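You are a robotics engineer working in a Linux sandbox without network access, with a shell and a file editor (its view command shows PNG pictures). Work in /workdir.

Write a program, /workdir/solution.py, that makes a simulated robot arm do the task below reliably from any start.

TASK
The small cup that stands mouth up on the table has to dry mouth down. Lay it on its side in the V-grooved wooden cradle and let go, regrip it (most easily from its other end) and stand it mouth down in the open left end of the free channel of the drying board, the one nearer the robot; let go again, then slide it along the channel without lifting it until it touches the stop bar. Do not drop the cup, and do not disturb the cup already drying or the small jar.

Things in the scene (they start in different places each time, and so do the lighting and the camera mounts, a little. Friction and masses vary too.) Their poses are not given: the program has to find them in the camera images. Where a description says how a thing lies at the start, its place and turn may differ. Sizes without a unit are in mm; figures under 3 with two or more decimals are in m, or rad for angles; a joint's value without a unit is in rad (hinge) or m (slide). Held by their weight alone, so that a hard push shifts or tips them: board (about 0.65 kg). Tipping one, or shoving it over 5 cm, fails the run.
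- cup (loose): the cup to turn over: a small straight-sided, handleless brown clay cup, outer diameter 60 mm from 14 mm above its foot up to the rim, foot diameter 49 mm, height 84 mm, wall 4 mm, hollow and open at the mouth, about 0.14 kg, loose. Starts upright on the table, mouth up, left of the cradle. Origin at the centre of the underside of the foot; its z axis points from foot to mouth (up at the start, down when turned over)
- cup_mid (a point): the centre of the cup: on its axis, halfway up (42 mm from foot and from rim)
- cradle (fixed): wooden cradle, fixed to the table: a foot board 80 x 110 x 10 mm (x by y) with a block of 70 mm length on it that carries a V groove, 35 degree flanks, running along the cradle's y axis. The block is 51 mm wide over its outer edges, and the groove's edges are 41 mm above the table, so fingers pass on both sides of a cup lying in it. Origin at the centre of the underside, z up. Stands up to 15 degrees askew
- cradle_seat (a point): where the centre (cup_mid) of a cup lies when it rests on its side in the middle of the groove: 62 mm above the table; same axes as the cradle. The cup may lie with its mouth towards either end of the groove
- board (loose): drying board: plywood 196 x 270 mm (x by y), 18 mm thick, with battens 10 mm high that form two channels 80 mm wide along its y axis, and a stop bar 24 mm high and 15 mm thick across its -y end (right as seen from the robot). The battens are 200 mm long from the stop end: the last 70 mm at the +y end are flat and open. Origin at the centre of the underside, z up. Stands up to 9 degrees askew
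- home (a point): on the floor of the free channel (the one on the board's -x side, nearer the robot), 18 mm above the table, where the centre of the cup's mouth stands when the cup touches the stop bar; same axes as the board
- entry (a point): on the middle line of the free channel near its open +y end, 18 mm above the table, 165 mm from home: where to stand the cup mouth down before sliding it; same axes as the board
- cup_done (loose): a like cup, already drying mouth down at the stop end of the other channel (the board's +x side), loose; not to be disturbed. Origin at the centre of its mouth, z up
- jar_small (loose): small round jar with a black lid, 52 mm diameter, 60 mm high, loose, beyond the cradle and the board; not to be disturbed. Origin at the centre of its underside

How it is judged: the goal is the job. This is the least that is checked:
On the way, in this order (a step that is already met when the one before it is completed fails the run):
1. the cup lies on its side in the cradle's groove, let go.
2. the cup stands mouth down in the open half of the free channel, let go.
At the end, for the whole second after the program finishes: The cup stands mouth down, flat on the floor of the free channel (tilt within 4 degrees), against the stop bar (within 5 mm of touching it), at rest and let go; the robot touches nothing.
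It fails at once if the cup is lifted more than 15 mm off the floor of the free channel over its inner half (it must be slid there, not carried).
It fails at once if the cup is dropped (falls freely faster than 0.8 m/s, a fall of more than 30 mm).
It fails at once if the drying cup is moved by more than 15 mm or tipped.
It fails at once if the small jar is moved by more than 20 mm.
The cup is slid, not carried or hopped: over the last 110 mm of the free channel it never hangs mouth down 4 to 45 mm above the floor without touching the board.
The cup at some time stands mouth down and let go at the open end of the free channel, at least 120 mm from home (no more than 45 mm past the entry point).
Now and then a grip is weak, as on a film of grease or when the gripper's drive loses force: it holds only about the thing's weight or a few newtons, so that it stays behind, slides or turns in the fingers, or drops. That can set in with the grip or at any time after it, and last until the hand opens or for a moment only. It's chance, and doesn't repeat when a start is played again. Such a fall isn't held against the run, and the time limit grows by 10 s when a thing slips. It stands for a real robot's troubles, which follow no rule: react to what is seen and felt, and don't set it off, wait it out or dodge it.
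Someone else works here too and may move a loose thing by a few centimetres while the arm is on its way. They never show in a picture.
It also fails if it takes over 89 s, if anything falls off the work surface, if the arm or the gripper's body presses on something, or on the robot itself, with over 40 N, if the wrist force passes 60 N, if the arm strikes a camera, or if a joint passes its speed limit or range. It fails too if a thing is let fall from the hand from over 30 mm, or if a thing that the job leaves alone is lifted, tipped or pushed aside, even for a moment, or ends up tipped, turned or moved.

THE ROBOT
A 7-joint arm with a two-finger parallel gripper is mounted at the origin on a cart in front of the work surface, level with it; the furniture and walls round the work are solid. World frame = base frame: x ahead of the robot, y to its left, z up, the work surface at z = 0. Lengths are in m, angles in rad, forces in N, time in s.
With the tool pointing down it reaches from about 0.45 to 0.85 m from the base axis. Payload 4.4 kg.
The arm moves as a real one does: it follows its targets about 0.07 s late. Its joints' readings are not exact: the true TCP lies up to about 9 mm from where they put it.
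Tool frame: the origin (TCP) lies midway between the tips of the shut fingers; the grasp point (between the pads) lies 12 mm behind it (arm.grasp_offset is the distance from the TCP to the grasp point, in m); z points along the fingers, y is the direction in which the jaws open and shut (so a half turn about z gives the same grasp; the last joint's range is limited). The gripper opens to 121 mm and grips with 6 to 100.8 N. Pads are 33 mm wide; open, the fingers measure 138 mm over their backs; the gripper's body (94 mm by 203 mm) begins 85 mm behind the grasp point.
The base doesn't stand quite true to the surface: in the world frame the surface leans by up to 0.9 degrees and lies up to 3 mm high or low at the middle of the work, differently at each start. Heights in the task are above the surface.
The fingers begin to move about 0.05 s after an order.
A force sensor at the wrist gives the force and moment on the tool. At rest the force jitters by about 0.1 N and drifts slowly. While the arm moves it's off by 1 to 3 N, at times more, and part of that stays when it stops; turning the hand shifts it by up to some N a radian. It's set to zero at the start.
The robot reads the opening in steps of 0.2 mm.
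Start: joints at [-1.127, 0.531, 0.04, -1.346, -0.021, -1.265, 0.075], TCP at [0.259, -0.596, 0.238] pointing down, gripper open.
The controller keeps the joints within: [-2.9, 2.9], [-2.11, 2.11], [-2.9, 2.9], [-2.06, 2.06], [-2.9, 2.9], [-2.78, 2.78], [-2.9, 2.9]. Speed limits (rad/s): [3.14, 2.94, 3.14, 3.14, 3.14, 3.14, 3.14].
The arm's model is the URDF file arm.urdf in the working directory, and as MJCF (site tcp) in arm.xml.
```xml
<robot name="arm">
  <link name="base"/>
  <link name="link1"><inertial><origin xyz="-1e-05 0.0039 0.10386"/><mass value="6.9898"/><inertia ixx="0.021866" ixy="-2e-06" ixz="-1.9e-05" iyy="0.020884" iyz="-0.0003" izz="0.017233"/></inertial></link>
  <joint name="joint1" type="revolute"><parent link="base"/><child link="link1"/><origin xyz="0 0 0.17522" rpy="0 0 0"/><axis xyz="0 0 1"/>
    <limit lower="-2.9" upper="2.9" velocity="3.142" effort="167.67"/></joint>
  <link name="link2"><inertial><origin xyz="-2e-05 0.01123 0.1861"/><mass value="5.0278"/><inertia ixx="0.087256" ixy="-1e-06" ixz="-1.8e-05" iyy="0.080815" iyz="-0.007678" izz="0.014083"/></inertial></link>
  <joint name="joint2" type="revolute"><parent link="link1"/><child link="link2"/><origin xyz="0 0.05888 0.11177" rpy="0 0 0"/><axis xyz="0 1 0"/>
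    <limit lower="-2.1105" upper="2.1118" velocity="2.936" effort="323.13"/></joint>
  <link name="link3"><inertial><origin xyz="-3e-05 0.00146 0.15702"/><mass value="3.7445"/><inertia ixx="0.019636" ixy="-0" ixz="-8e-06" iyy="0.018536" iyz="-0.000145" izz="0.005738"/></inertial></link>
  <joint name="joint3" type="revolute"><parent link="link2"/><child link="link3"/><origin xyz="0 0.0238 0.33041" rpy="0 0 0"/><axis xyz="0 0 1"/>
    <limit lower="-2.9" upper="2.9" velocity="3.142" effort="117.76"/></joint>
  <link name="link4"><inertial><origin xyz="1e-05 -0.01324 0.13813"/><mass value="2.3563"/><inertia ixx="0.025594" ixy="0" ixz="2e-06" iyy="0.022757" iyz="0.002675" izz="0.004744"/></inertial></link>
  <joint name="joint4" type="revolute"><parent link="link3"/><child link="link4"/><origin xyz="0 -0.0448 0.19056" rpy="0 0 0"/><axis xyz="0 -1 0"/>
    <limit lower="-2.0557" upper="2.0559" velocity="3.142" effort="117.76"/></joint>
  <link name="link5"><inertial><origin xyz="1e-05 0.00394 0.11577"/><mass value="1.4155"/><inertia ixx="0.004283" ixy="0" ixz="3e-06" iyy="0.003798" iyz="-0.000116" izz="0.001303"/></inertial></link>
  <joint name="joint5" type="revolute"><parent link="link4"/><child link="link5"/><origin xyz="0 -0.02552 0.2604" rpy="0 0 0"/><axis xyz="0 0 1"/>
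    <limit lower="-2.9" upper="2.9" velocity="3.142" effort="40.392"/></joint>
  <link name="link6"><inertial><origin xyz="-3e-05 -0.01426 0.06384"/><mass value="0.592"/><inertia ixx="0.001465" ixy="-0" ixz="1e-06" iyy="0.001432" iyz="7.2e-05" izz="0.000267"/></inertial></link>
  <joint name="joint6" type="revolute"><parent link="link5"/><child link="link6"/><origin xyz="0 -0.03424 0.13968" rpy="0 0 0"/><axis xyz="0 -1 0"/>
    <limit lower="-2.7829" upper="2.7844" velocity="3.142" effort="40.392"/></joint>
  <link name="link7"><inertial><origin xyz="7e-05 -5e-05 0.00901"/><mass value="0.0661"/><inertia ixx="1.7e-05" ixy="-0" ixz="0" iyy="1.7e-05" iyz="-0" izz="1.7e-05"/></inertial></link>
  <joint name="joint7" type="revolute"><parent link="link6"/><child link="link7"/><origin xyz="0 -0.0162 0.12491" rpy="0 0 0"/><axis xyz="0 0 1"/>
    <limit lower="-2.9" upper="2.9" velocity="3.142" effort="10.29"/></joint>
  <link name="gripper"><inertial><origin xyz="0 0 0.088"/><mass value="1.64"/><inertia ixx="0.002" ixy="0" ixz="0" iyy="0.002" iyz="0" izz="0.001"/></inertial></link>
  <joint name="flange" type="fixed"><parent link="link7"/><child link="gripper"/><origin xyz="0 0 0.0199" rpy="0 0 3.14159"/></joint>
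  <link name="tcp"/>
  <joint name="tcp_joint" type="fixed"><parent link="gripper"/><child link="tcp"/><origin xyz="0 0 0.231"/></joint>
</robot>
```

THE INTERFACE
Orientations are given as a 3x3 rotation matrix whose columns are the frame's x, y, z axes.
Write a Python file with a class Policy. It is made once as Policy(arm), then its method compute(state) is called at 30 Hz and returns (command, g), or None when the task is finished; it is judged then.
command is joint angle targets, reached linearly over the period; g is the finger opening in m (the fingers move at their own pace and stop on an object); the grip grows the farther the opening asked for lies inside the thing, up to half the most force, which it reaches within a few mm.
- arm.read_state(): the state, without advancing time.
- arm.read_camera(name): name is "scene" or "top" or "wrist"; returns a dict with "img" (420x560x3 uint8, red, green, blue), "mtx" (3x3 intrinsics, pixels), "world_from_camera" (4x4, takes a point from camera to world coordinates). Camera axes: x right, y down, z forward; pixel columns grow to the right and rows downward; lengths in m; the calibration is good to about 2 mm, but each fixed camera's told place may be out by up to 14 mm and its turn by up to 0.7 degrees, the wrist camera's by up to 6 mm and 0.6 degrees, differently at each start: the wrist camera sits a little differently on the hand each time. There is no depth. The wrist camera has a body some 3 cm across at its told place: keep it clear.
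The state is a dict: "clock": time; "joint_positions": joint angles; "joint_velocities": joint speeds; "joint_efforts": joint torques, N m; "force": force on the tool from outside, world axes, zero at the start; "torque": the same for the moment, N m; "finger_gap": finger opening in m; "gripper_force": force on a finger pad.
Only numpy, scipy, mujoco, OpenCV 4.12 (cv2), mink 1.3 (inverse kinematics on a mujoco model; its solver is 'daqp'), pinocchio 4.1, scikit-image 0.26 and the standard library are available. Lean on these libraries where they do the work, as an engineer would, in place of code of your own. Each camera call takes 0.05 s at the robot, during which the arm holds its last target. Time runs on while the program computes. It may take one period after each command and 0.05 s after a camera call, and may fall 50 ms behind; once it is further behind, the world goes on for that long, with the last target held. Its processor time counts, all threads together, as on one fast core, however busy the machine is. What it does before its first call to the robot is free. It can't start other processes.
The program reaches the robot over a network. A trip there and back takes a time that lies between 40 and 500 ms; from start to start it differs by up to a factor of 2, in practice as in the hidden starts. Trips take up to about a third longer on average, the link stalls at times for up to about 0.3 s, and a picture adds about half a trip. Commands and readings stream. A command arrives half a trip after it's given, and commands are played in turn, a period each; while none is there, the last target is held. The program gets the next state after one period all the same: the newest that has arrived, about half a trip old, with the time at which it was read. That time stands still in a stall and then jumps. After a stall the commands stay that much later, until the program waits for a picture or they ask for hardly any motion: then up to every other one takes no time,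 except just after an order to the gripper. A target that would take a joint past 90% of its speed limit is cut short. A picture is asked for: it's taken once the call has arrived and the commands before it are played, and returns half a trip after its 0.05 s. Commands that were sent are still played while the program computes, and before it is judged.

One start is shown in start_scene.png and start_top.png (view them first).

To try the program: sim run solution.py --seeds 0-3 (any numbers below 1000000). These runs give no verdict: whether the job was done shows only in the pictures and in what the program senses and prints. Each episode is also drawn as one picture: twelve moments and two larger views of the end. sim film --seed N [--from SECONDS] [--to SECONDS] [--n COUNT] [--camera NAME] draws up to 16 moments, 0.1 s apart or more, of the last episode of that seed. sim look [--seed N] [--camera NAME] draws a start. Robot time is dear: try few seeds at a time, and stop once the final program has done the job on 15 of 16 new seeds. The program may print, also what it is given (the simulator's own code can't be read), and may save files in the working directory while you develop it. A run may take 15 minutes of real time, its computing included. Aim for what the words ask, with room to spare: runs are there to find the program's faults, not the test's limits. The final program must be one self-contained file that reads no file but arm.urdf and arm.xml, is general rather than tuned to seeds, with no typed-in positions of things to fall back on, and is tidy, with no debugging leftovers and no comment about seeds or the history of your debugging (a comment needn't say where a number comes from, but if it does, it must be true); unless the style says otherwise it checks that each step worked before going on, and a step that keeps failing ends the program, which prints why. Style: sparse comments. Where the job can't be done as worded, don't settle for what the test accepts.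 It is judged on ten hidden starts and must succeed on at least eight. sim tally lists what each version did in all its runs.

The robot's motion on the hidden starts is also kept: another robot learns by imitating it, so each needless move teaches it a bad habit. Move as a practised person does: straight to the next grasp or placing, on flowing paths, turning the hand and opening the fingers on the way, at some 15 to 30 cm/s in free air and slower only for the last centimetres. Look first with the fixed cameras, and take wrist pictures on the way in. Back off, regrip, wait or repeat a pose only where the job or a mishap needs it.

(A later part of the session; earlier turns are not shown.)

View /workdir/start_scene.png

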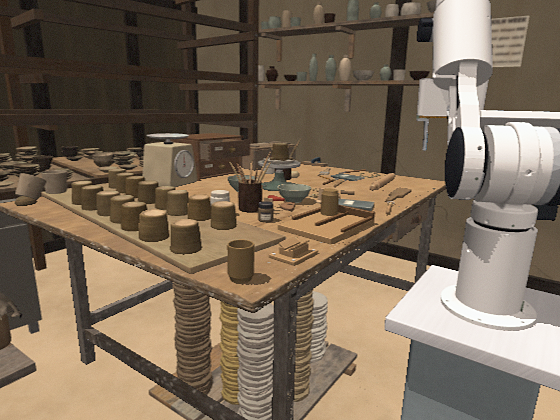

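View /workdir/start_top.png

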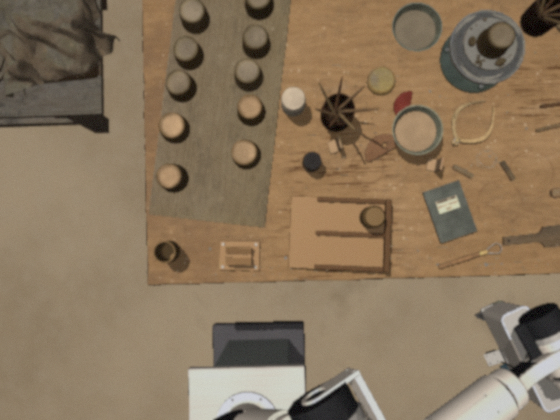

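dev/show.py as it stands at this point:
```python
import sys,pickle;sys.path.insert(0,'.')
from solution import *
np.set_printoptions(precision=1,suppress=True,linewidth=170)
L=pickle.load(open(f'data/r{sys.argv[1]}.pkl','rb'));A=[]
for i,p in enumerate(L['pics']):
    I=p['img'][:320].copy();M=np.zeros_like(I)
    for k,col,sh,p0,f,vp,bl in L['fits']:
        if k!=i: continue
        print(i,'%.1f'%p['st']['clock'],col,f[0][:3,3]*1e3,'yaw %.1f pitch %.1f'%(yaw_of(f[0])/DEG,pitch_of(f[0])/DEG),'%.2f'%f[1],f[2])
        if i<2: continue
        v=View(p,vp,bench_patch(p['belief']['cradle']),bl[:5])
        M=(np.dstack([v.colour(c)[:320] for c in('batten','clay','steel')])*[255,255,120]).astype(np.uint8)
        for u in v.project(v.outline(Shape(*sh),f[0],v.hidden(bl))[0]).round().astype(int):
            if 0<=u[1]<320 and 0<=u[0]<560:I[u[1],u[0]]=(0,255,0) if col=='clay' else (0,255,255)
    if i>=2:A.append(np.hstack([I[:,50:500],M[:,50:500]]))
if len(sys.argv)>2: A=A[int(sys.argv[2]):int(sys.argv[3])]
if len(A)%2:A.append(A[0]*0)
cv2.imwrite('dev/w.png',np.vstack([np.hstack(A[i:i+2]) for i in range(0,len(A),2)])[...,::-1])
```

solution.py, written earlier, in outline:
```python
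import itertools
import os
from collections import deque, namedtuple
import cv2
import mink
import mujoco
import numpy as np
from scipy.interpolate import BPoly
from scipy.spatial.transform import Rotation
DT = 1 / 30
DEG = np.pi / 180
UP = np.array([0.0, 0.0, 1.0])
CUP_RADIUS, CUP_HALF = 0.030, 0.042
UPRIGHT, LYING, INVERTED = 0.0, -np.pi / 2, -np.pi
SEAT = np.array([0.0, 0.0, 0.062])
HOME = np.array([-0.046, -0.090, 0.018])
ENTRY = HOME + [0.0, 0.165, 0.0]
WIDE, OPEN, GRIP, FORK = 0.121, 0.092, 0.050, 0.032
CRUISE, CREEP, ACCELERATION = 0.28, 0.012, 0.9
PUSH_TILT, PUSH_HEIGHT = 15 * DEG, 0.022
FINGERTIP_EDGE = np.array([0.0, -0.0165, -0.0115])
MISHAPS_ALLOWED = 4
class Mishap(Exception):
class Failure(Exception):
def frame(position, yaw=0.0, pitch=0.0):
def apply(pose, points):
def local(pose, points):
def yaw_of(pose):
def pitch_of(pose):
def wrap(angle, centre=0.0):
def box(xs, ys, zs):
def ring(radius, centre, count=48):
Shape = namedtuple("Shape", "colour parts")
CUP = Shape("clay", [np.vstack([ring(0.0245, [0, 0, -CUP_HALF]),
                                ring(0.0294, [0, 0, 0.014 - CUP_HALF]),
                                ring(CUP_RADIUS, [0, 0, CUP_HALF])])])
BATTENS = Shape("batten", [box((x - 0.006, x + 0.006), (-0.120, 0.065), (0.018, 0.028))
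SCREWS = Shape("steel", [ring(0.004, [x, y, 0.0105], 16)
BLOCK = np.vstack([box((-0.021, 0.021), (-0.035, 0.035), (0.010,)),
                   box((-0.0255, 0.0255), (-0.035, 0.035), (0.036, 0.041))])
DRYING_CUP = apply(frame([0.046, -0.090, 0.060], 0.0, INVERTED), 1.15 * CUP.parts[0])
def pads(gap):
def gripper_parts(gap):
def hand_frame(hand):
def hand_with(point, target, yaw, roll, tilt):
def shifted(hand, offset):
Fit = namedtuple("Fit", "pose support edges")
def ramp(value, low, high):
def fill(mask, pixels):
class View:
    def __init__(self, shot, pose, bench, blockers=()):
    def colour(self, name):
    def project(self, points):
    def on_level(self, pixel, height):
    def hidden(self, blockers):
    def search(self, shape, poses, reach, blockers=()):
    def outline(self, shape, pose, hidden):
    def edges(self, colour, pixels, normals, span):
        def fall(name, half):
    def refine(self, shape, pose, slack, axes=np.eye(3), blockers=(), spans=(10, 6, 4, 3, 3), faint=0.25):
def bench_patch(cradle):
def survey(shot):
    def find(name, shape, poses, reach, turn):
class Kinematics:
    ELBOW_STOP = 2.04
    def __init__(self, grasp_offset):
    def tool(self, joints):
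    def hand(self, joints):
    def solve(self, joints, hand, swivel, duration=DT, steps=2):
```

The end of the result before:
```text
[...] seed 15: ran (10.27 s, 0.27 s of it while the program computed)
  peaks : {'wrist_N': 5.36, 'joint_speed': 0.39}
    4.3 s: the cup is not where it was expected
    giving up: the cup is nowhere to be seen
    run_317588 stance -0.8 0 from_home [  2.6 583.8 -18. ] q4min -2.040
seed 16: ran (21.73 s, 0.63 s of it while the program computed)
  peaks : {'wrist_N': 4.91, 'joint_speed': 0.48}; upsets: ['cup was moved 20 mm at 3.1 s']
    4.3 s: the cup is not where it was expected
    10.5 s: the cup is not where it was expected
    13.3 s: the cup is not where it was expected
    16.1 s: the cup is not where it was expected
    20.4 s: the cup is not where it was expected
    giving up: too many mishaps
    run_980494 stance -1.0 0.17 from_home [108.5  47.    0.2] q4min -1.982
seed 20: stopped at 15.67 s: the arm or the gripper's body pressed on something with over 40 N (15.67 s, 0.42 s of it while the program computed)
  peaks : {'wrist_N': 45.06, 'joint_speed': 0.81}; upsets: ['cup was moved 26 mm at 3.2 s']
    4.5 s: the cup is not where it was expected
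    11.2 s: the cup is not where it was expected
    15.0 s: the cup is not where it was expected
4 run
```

```bash
cd /workdir; for s in 15 16 20; do python dev/show.py $s 0 4 | head -24; cp dev/w.png dev/w$s.png; done; python -c "
import cv2,numpy as np
cv2.imwrite('dev/w.png',np.vstack([cv2.imread(f'dev/w{s}.png') for s in (15,16,20)]))"
```

View /workdir/dev/w.png

```text
0 0.1 batten [ 506.4 -313.6    0. ] yaw 5.9 pitch 0.0 0.68 78
0 0.1 steel [441.4 -93.7  -0. ] yaw -5.4 pitch 0.0 0.88 35
0 0.1 clay [412.5 173.1  42. ] yaw 0.0 pitch 0.0 0.33 13
1 0.3 pad [ 0.5 -4.9 -3.4] yaw 0.0 pitch -0.1 0.81 78
2 4.3 clay [418.6 165.9  34.4] yaw 0.0 pitch 0.0 0.31 33
2 4.3 clay [418.6 166.1  34.7] yaw 0.0 pitch 0.0 0.31 33
3 5.6 clay [420.  169.   39.3] yaw 0.0 pitch 0.0 0.08 7
3 5.6 clay [419.6 168.5  52.4] yaw 0.0 pitch -180.0 0.09 8
3 5.6 clay [424.6 178.6  29.9] yaw 136.1 pitch -89.8 0.04 3
3 5.6 clay [423.1 180.7  38.8] yaw -32.4 pitch -90.1 0.02 2
3 5.6 clay [407.8 152.8  40.7] yaw 153.8 pitch -90.0 0.02 2
3 5.6 clay [409.1 152.1  36. ] yaw -27.6 pitch -90.4 0.04 3
3 5.6 clay [416.6 154.5  45.8] yaw 172.9 pitch -90.0 0.02 2
3 5.6 clay [417.  154.3  41.2] yaw -6.3 pitch -90.4 0.07 6
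4 7.2 clay [577.4  95.2  51. ] yaw 0.0 pitch 0.0 0.00 0
4 7.2 clay [570.9  85.2  51. ] yaw 0.0 pitch -180.0 0.00 0
4 7.2 clay [589.3  95.4  45. ] yaw 120.0 pitch -90.0 0.00 0
4 7.2 clay [589.3  95.4  45. ] yaw -60.0 pitch -90.0 0.00 0
4 7.2 clay [381.1 100.8  45. ] yaw 0.0 pitch -90.0 0.00 0
4 7.2 clay [381.1 100.8  45. ] yaw 180.0 pitch -90.0 0.00 0
4 7.2 clay [377.6  99.6  45. ] yaw 45.0 pitch -90.0 0.00 0
4 7.2 clay [377.6  99.6  45. ] yaw -135.0 pitch -90.0 0.00 0
5 8.9 clay [ 574.4 -158.9   51. ] yaw 0.0 pitch 0.0 0.00 0
5 8.9 clay [ 568.1 -167.5   51. ] yaw 0.0 pitch -180.0 0.00 0
0 0.1 batten [ 487.3 -331.9    0. ] yaw 3.3 pitch 0.0 0.94 105
0 0.1 steel [ 451.2 -112.7   -0. ] yaw 10.9 pitch 0.0 1.00 40
0 0.1 clay [441.3 187.9  42. ] yaw 0.0 pitch 0.0 0.82 32
1 0.3 pad [-3.1 -0.1 -2.5] yaw 0.0 pitch 0.2 0.85 82
2 4.3 clay [469.7 200.9  38.7] yaw 0.0 pitch 0.0 0.46 52
2 4.3 clay [443.4 188.   42.1] yaw 0.0 pitch 0.0 0.02 2
3 5.6 clay [470.2 203.4  55.5] yaw 0.0 pitch -180.0 0.29 25
3 5.6 clay [470.2 203.2  36.7] yaw 0.0 pitch 0.0 0.31 27
3 5.6 clay [454.3 211.1  54.8] yaw 60.8 pitch -90.0 0.08 6
3 5.6 clay [454.8 211.5  58. ] yaw -118.9 pitch -89.9 0.11 8
3 5.6 clay [463.8 189.5  50.7] yaw 159.7 pitch -90.1 0.10 8
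3 5.6 clay [464.1 189.6  49.6] yaw -20.9 pitch -89.7 0.10 8
3 5.6 clay [462.7 191.   46.6] yaw 154.3 pitch -90.1 0.07 6
3 5.6 clay [462.  193.8  41.6] yaw -33.5 pitch -89.7 0.10 8
4 7.0 clay [584.5  76.8  51. ] yaw 0.0 pitch 0.0 0.00 0
4 7.0 clay [577.   66.8  51. ] yaw 0.0 pitch -180.0 0.00 0
4 7.0 clay [590.6  79.3  45. ] yaw 0.0 pitch -90.0 0.00 0
4 7.0 clay [590.6  79.3  45. ] yaw 180.0 pitch -90.0 0.00 0
4 7.0 clay [594.2  77.   45. ] yaw 120.0 pitch -90.0 0.00 0
4 7.0 clay [594.2  77.   45. ] yaw -60.0 pitch -90.0 0.00 0
4 7.0 clay [384.7  82.5  45. ] yaw 45.0 pitch -90.0 0.00 0
4 7.0 clay [384.7  82.5  45. ] yaw -135.0 pitch -90.0 0.00 0
5 8.7 clay [ 555.  -396.6   55.7] yaw 0.0 pitch -180.0 0.82 41
5 8.7 clay [ 550.8 -391.8   55.3] yaw 0.0 pitch 0.0 0.76 38
Traceback (most recent call last):
  File "/workdir/dev/show.py", line 4, in <module>
    L=pickle.load(open(f'data/r{sys.argv[1]}.pkl','rb'));A=[]
                  ~~~~^^^^^^^^^^^^^^^^^^^^^^^^^^^^^^^^^
FileNotFoundError: [Errno 2] No such file or directory: 'data/r20.pkl'
```

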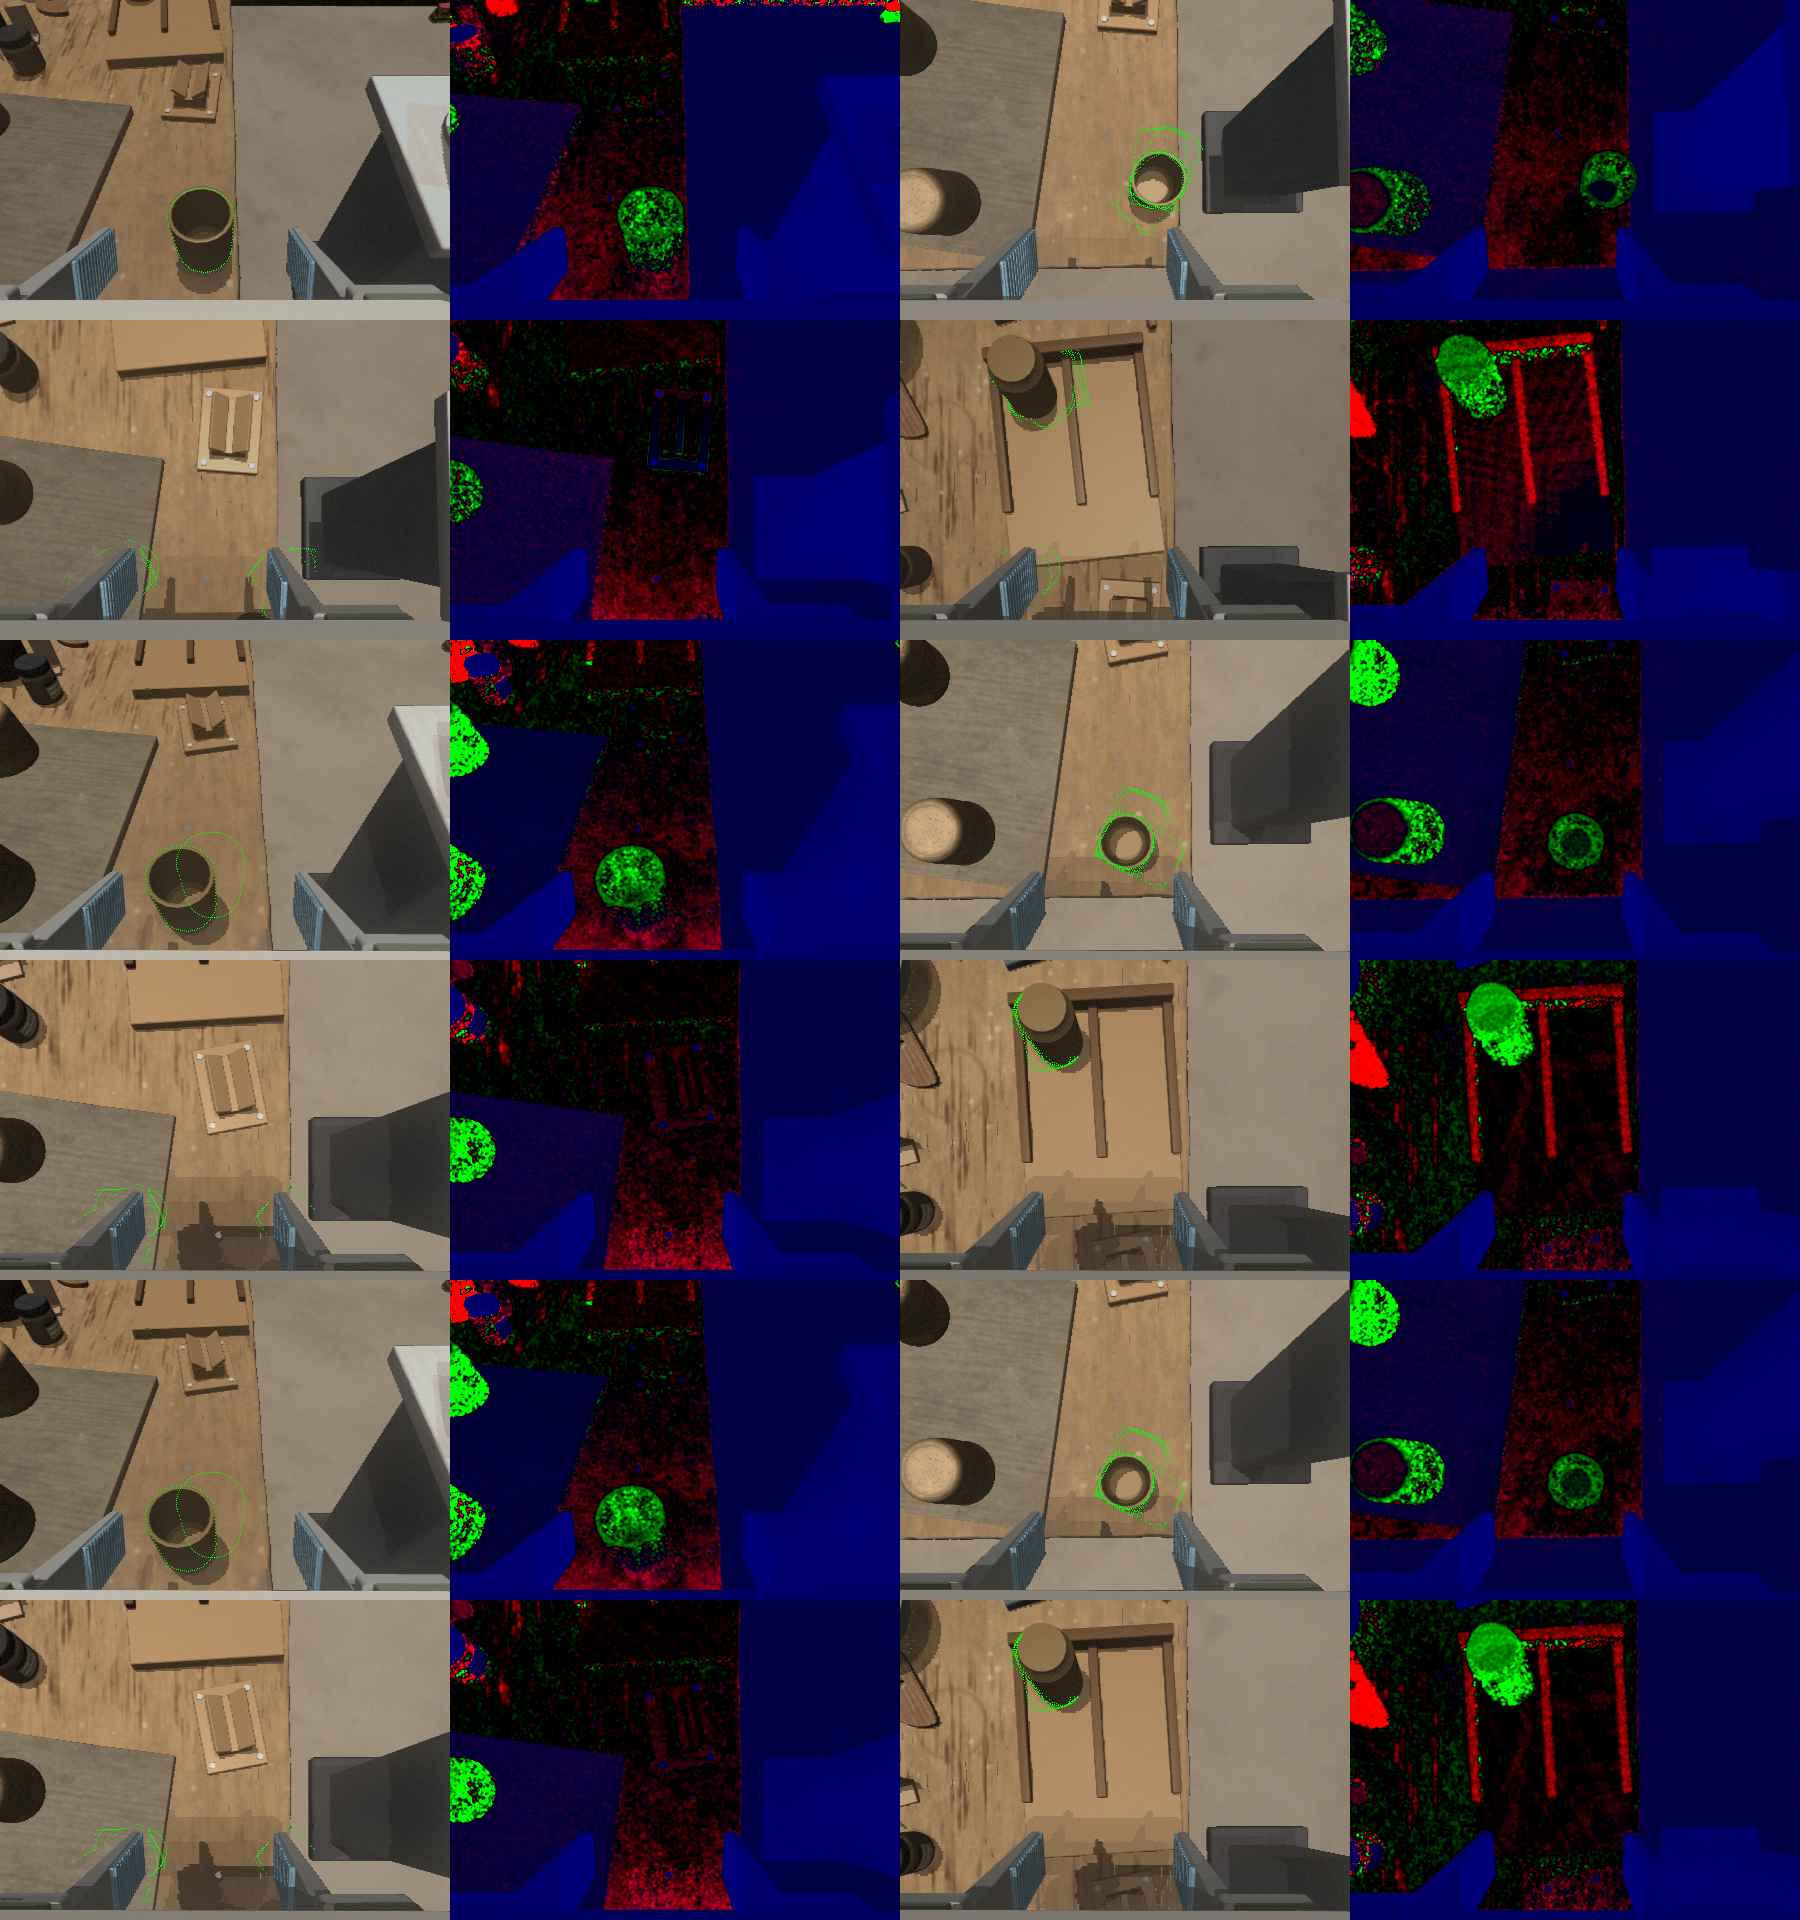

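```bash
cd /workdir; cat > dev/sc.py <<'E'
import sys,pickle;sys.path.insert(0,'.')
from solution import *
np.set_printoptions(precision=3,suppress=True,linewidth=170)
A=[]
for sd,ks in((15,(2,3)),(16,(2,3)),(8,(2,3,4,5,6,7,8)),(3,(3,4,6))):
  L=pickle.load(open(f'data/r{sd}.pkl','rb'))
  for i in ks:
    p=L['pics'][i];k,col,sh,p0,f,vp,bl=max([x for x in L['fits'] if x[0]==i and x[1]=='clay'],key=lambda x:x[4][1])
    v=View(p,vp,bench_patch(p['belief']['cradle']),bl[:5]);P,N=v.outline(CUP,f[0],v.hidden(bl));U=v.project(P)
    g=lambda M,s:np.mean([cv2.remap(M,np.float32(U+s*d*N)[None],None,1)[0] for d in(2,3,4)],0)
    pc=lambda x:np.percentile(x,[15,50,85])
    print(sd,i,'%.2f'%f[1],'dh',pc(g(v.hue,-1)-g(v.hue,1)),'dw',pc(g(v.warmth,-1)-g(v.warmth,1)),'h',pc(g(v.hue,-1)),'w',pc(g(v.warmth,-1)),'dl',pc(g(v.maps['light'],-1)-g(v.maps['light'],1)))
    if (sd,i) in((15,2),(16,2),(8,4),(8,6),(3,4)):
        F=lambda x,l,h:cv2.applyColorMap(np.clip((x[:310]-l)/(h-l)*255,0,255).astype(np.uint8),cv2.COLORMAP_TURBO)
        A.append(np.hstack([p['img'][:310,:,::-1],F(v.hue,-.1,.1),F(v.warmth,-.5,.3)]))
cv2.imwrite('dev/w.png',np.vstack(A))
E
python dev/sc.py; sim film --seed 20 --from 9 --to 15.7 --n 8 --camera wrist
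```

View /workdir/dev/w.png

```text
15 2 0.31 dh [-0.033 -0.023 -0.012] dw [-0.005  0.03   0.08 ] h [-0.029 -0.019 -0.007] w [-0.081 -0.009  0.034] dl [-0.956 -0.692 -0.326]
15 3 0.09 dh [-0.029 -0.022 -0.013] dw [-0.005  0.022  0.239] h [-0.02  -0.016 -0.01 ] w [-0.047 -0.019  0.014] dl [-0.853 -0.489 -0.045]
16 2 0.46 dh [-0.033 -0.026 -0.007] dw [-0.026  0.027  0.059] h [-0.028 -0.021  0.002] w [-0.129  0.008  0.027] dl [-0.556 -0.309 -0.184]
16 3 0.31 dh [-0.029 -0.02  -0.014] dw [0.001 0.017 0.039] h [-0.024 -0.019 -0.015] w [-0.009  0.01   0.026] dl [-0.511 -0.389  0.151]
8 2 0.93 dh [-0.044 -0.036 -0.028] dw [0.014 0.051 0.088] h [-0.039 -0.029 -0.024] w [-0.013  0.012  0.052] dl [-1.016 -0.335 -0.077]
8 3 0.86 dh [-0.04  -0.033 -0.026] dw [0.008 0.048 0.092] h [-0.029 -0.025 -0.021] w [-0.015  0.016  0.037] dl [-1.007 -0.113 -0.051]
8 4 0.63 dh [-0.032 -0.026 -0.016] dw [0.022 0.039 0.124] h [-0.03  -0.025 -0.021] w [0.032 0.045 0.056] dl [-0.786 -0.189  0.028]
8 5 0.91 dh [-0.036 -0.03  -0.023] dw [0.045 0.068 0.099] h [-0.033 -0.029 -0.022] w [0.011 0.027 0.044] dl [-0.711 -0.521 -0.226]
8 6 0.13 dh [-0.024 -0.017 -0.011] dw [-0.012  0.005  0.024] h [-0.022 -0.017 -0.012] w [-0.016  0.002  0.016] dl [-0.265 -0.113 -0.038]
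8 7 0.95 dh [-0.048 -0.024 -0.013] dw [0.053 0.111 0.159] h [-0.034 -0.027 -0.023] w [0.023 0.063 0.077] dl [-0.93  -0.811 -0.272]
8 8 0.85 dh [-0.055 -0.033 -0.023] dw [-0.038  0.036  0.076] h [-0.03  -0.025 -0.02 ] w [-0.013  0.023  0.045] dl [-0.849 -0.521  0.279]
3 3 0.90 dh [-0.036 -0.032 -0.023] dw [0.012 0.04  0.07 ] h [-0.036 -0.028 -0.024] w [-0.     0.039  0.056] dl [-0.759 -0.14  -0.015]
3 4 0.63 dh [-0.038 -0.026 -0.014] dw [0.007 0.032 0.182] h [-0.03  -0.024 -0.018] w [0.014 0.028 0.048] dl [-0.872 -0.145 -0.039]
3 6 0.64 dh [-0.031 -0.026 -0.012] dw [-0.021 -0.004  0.015] h [-0.029 -0.024 -0.018] w [-0.014 -0.002  0.011] dl [-0.208 -0.154 -0.129]
picture: /workdir/pics/part_0_20.png
```

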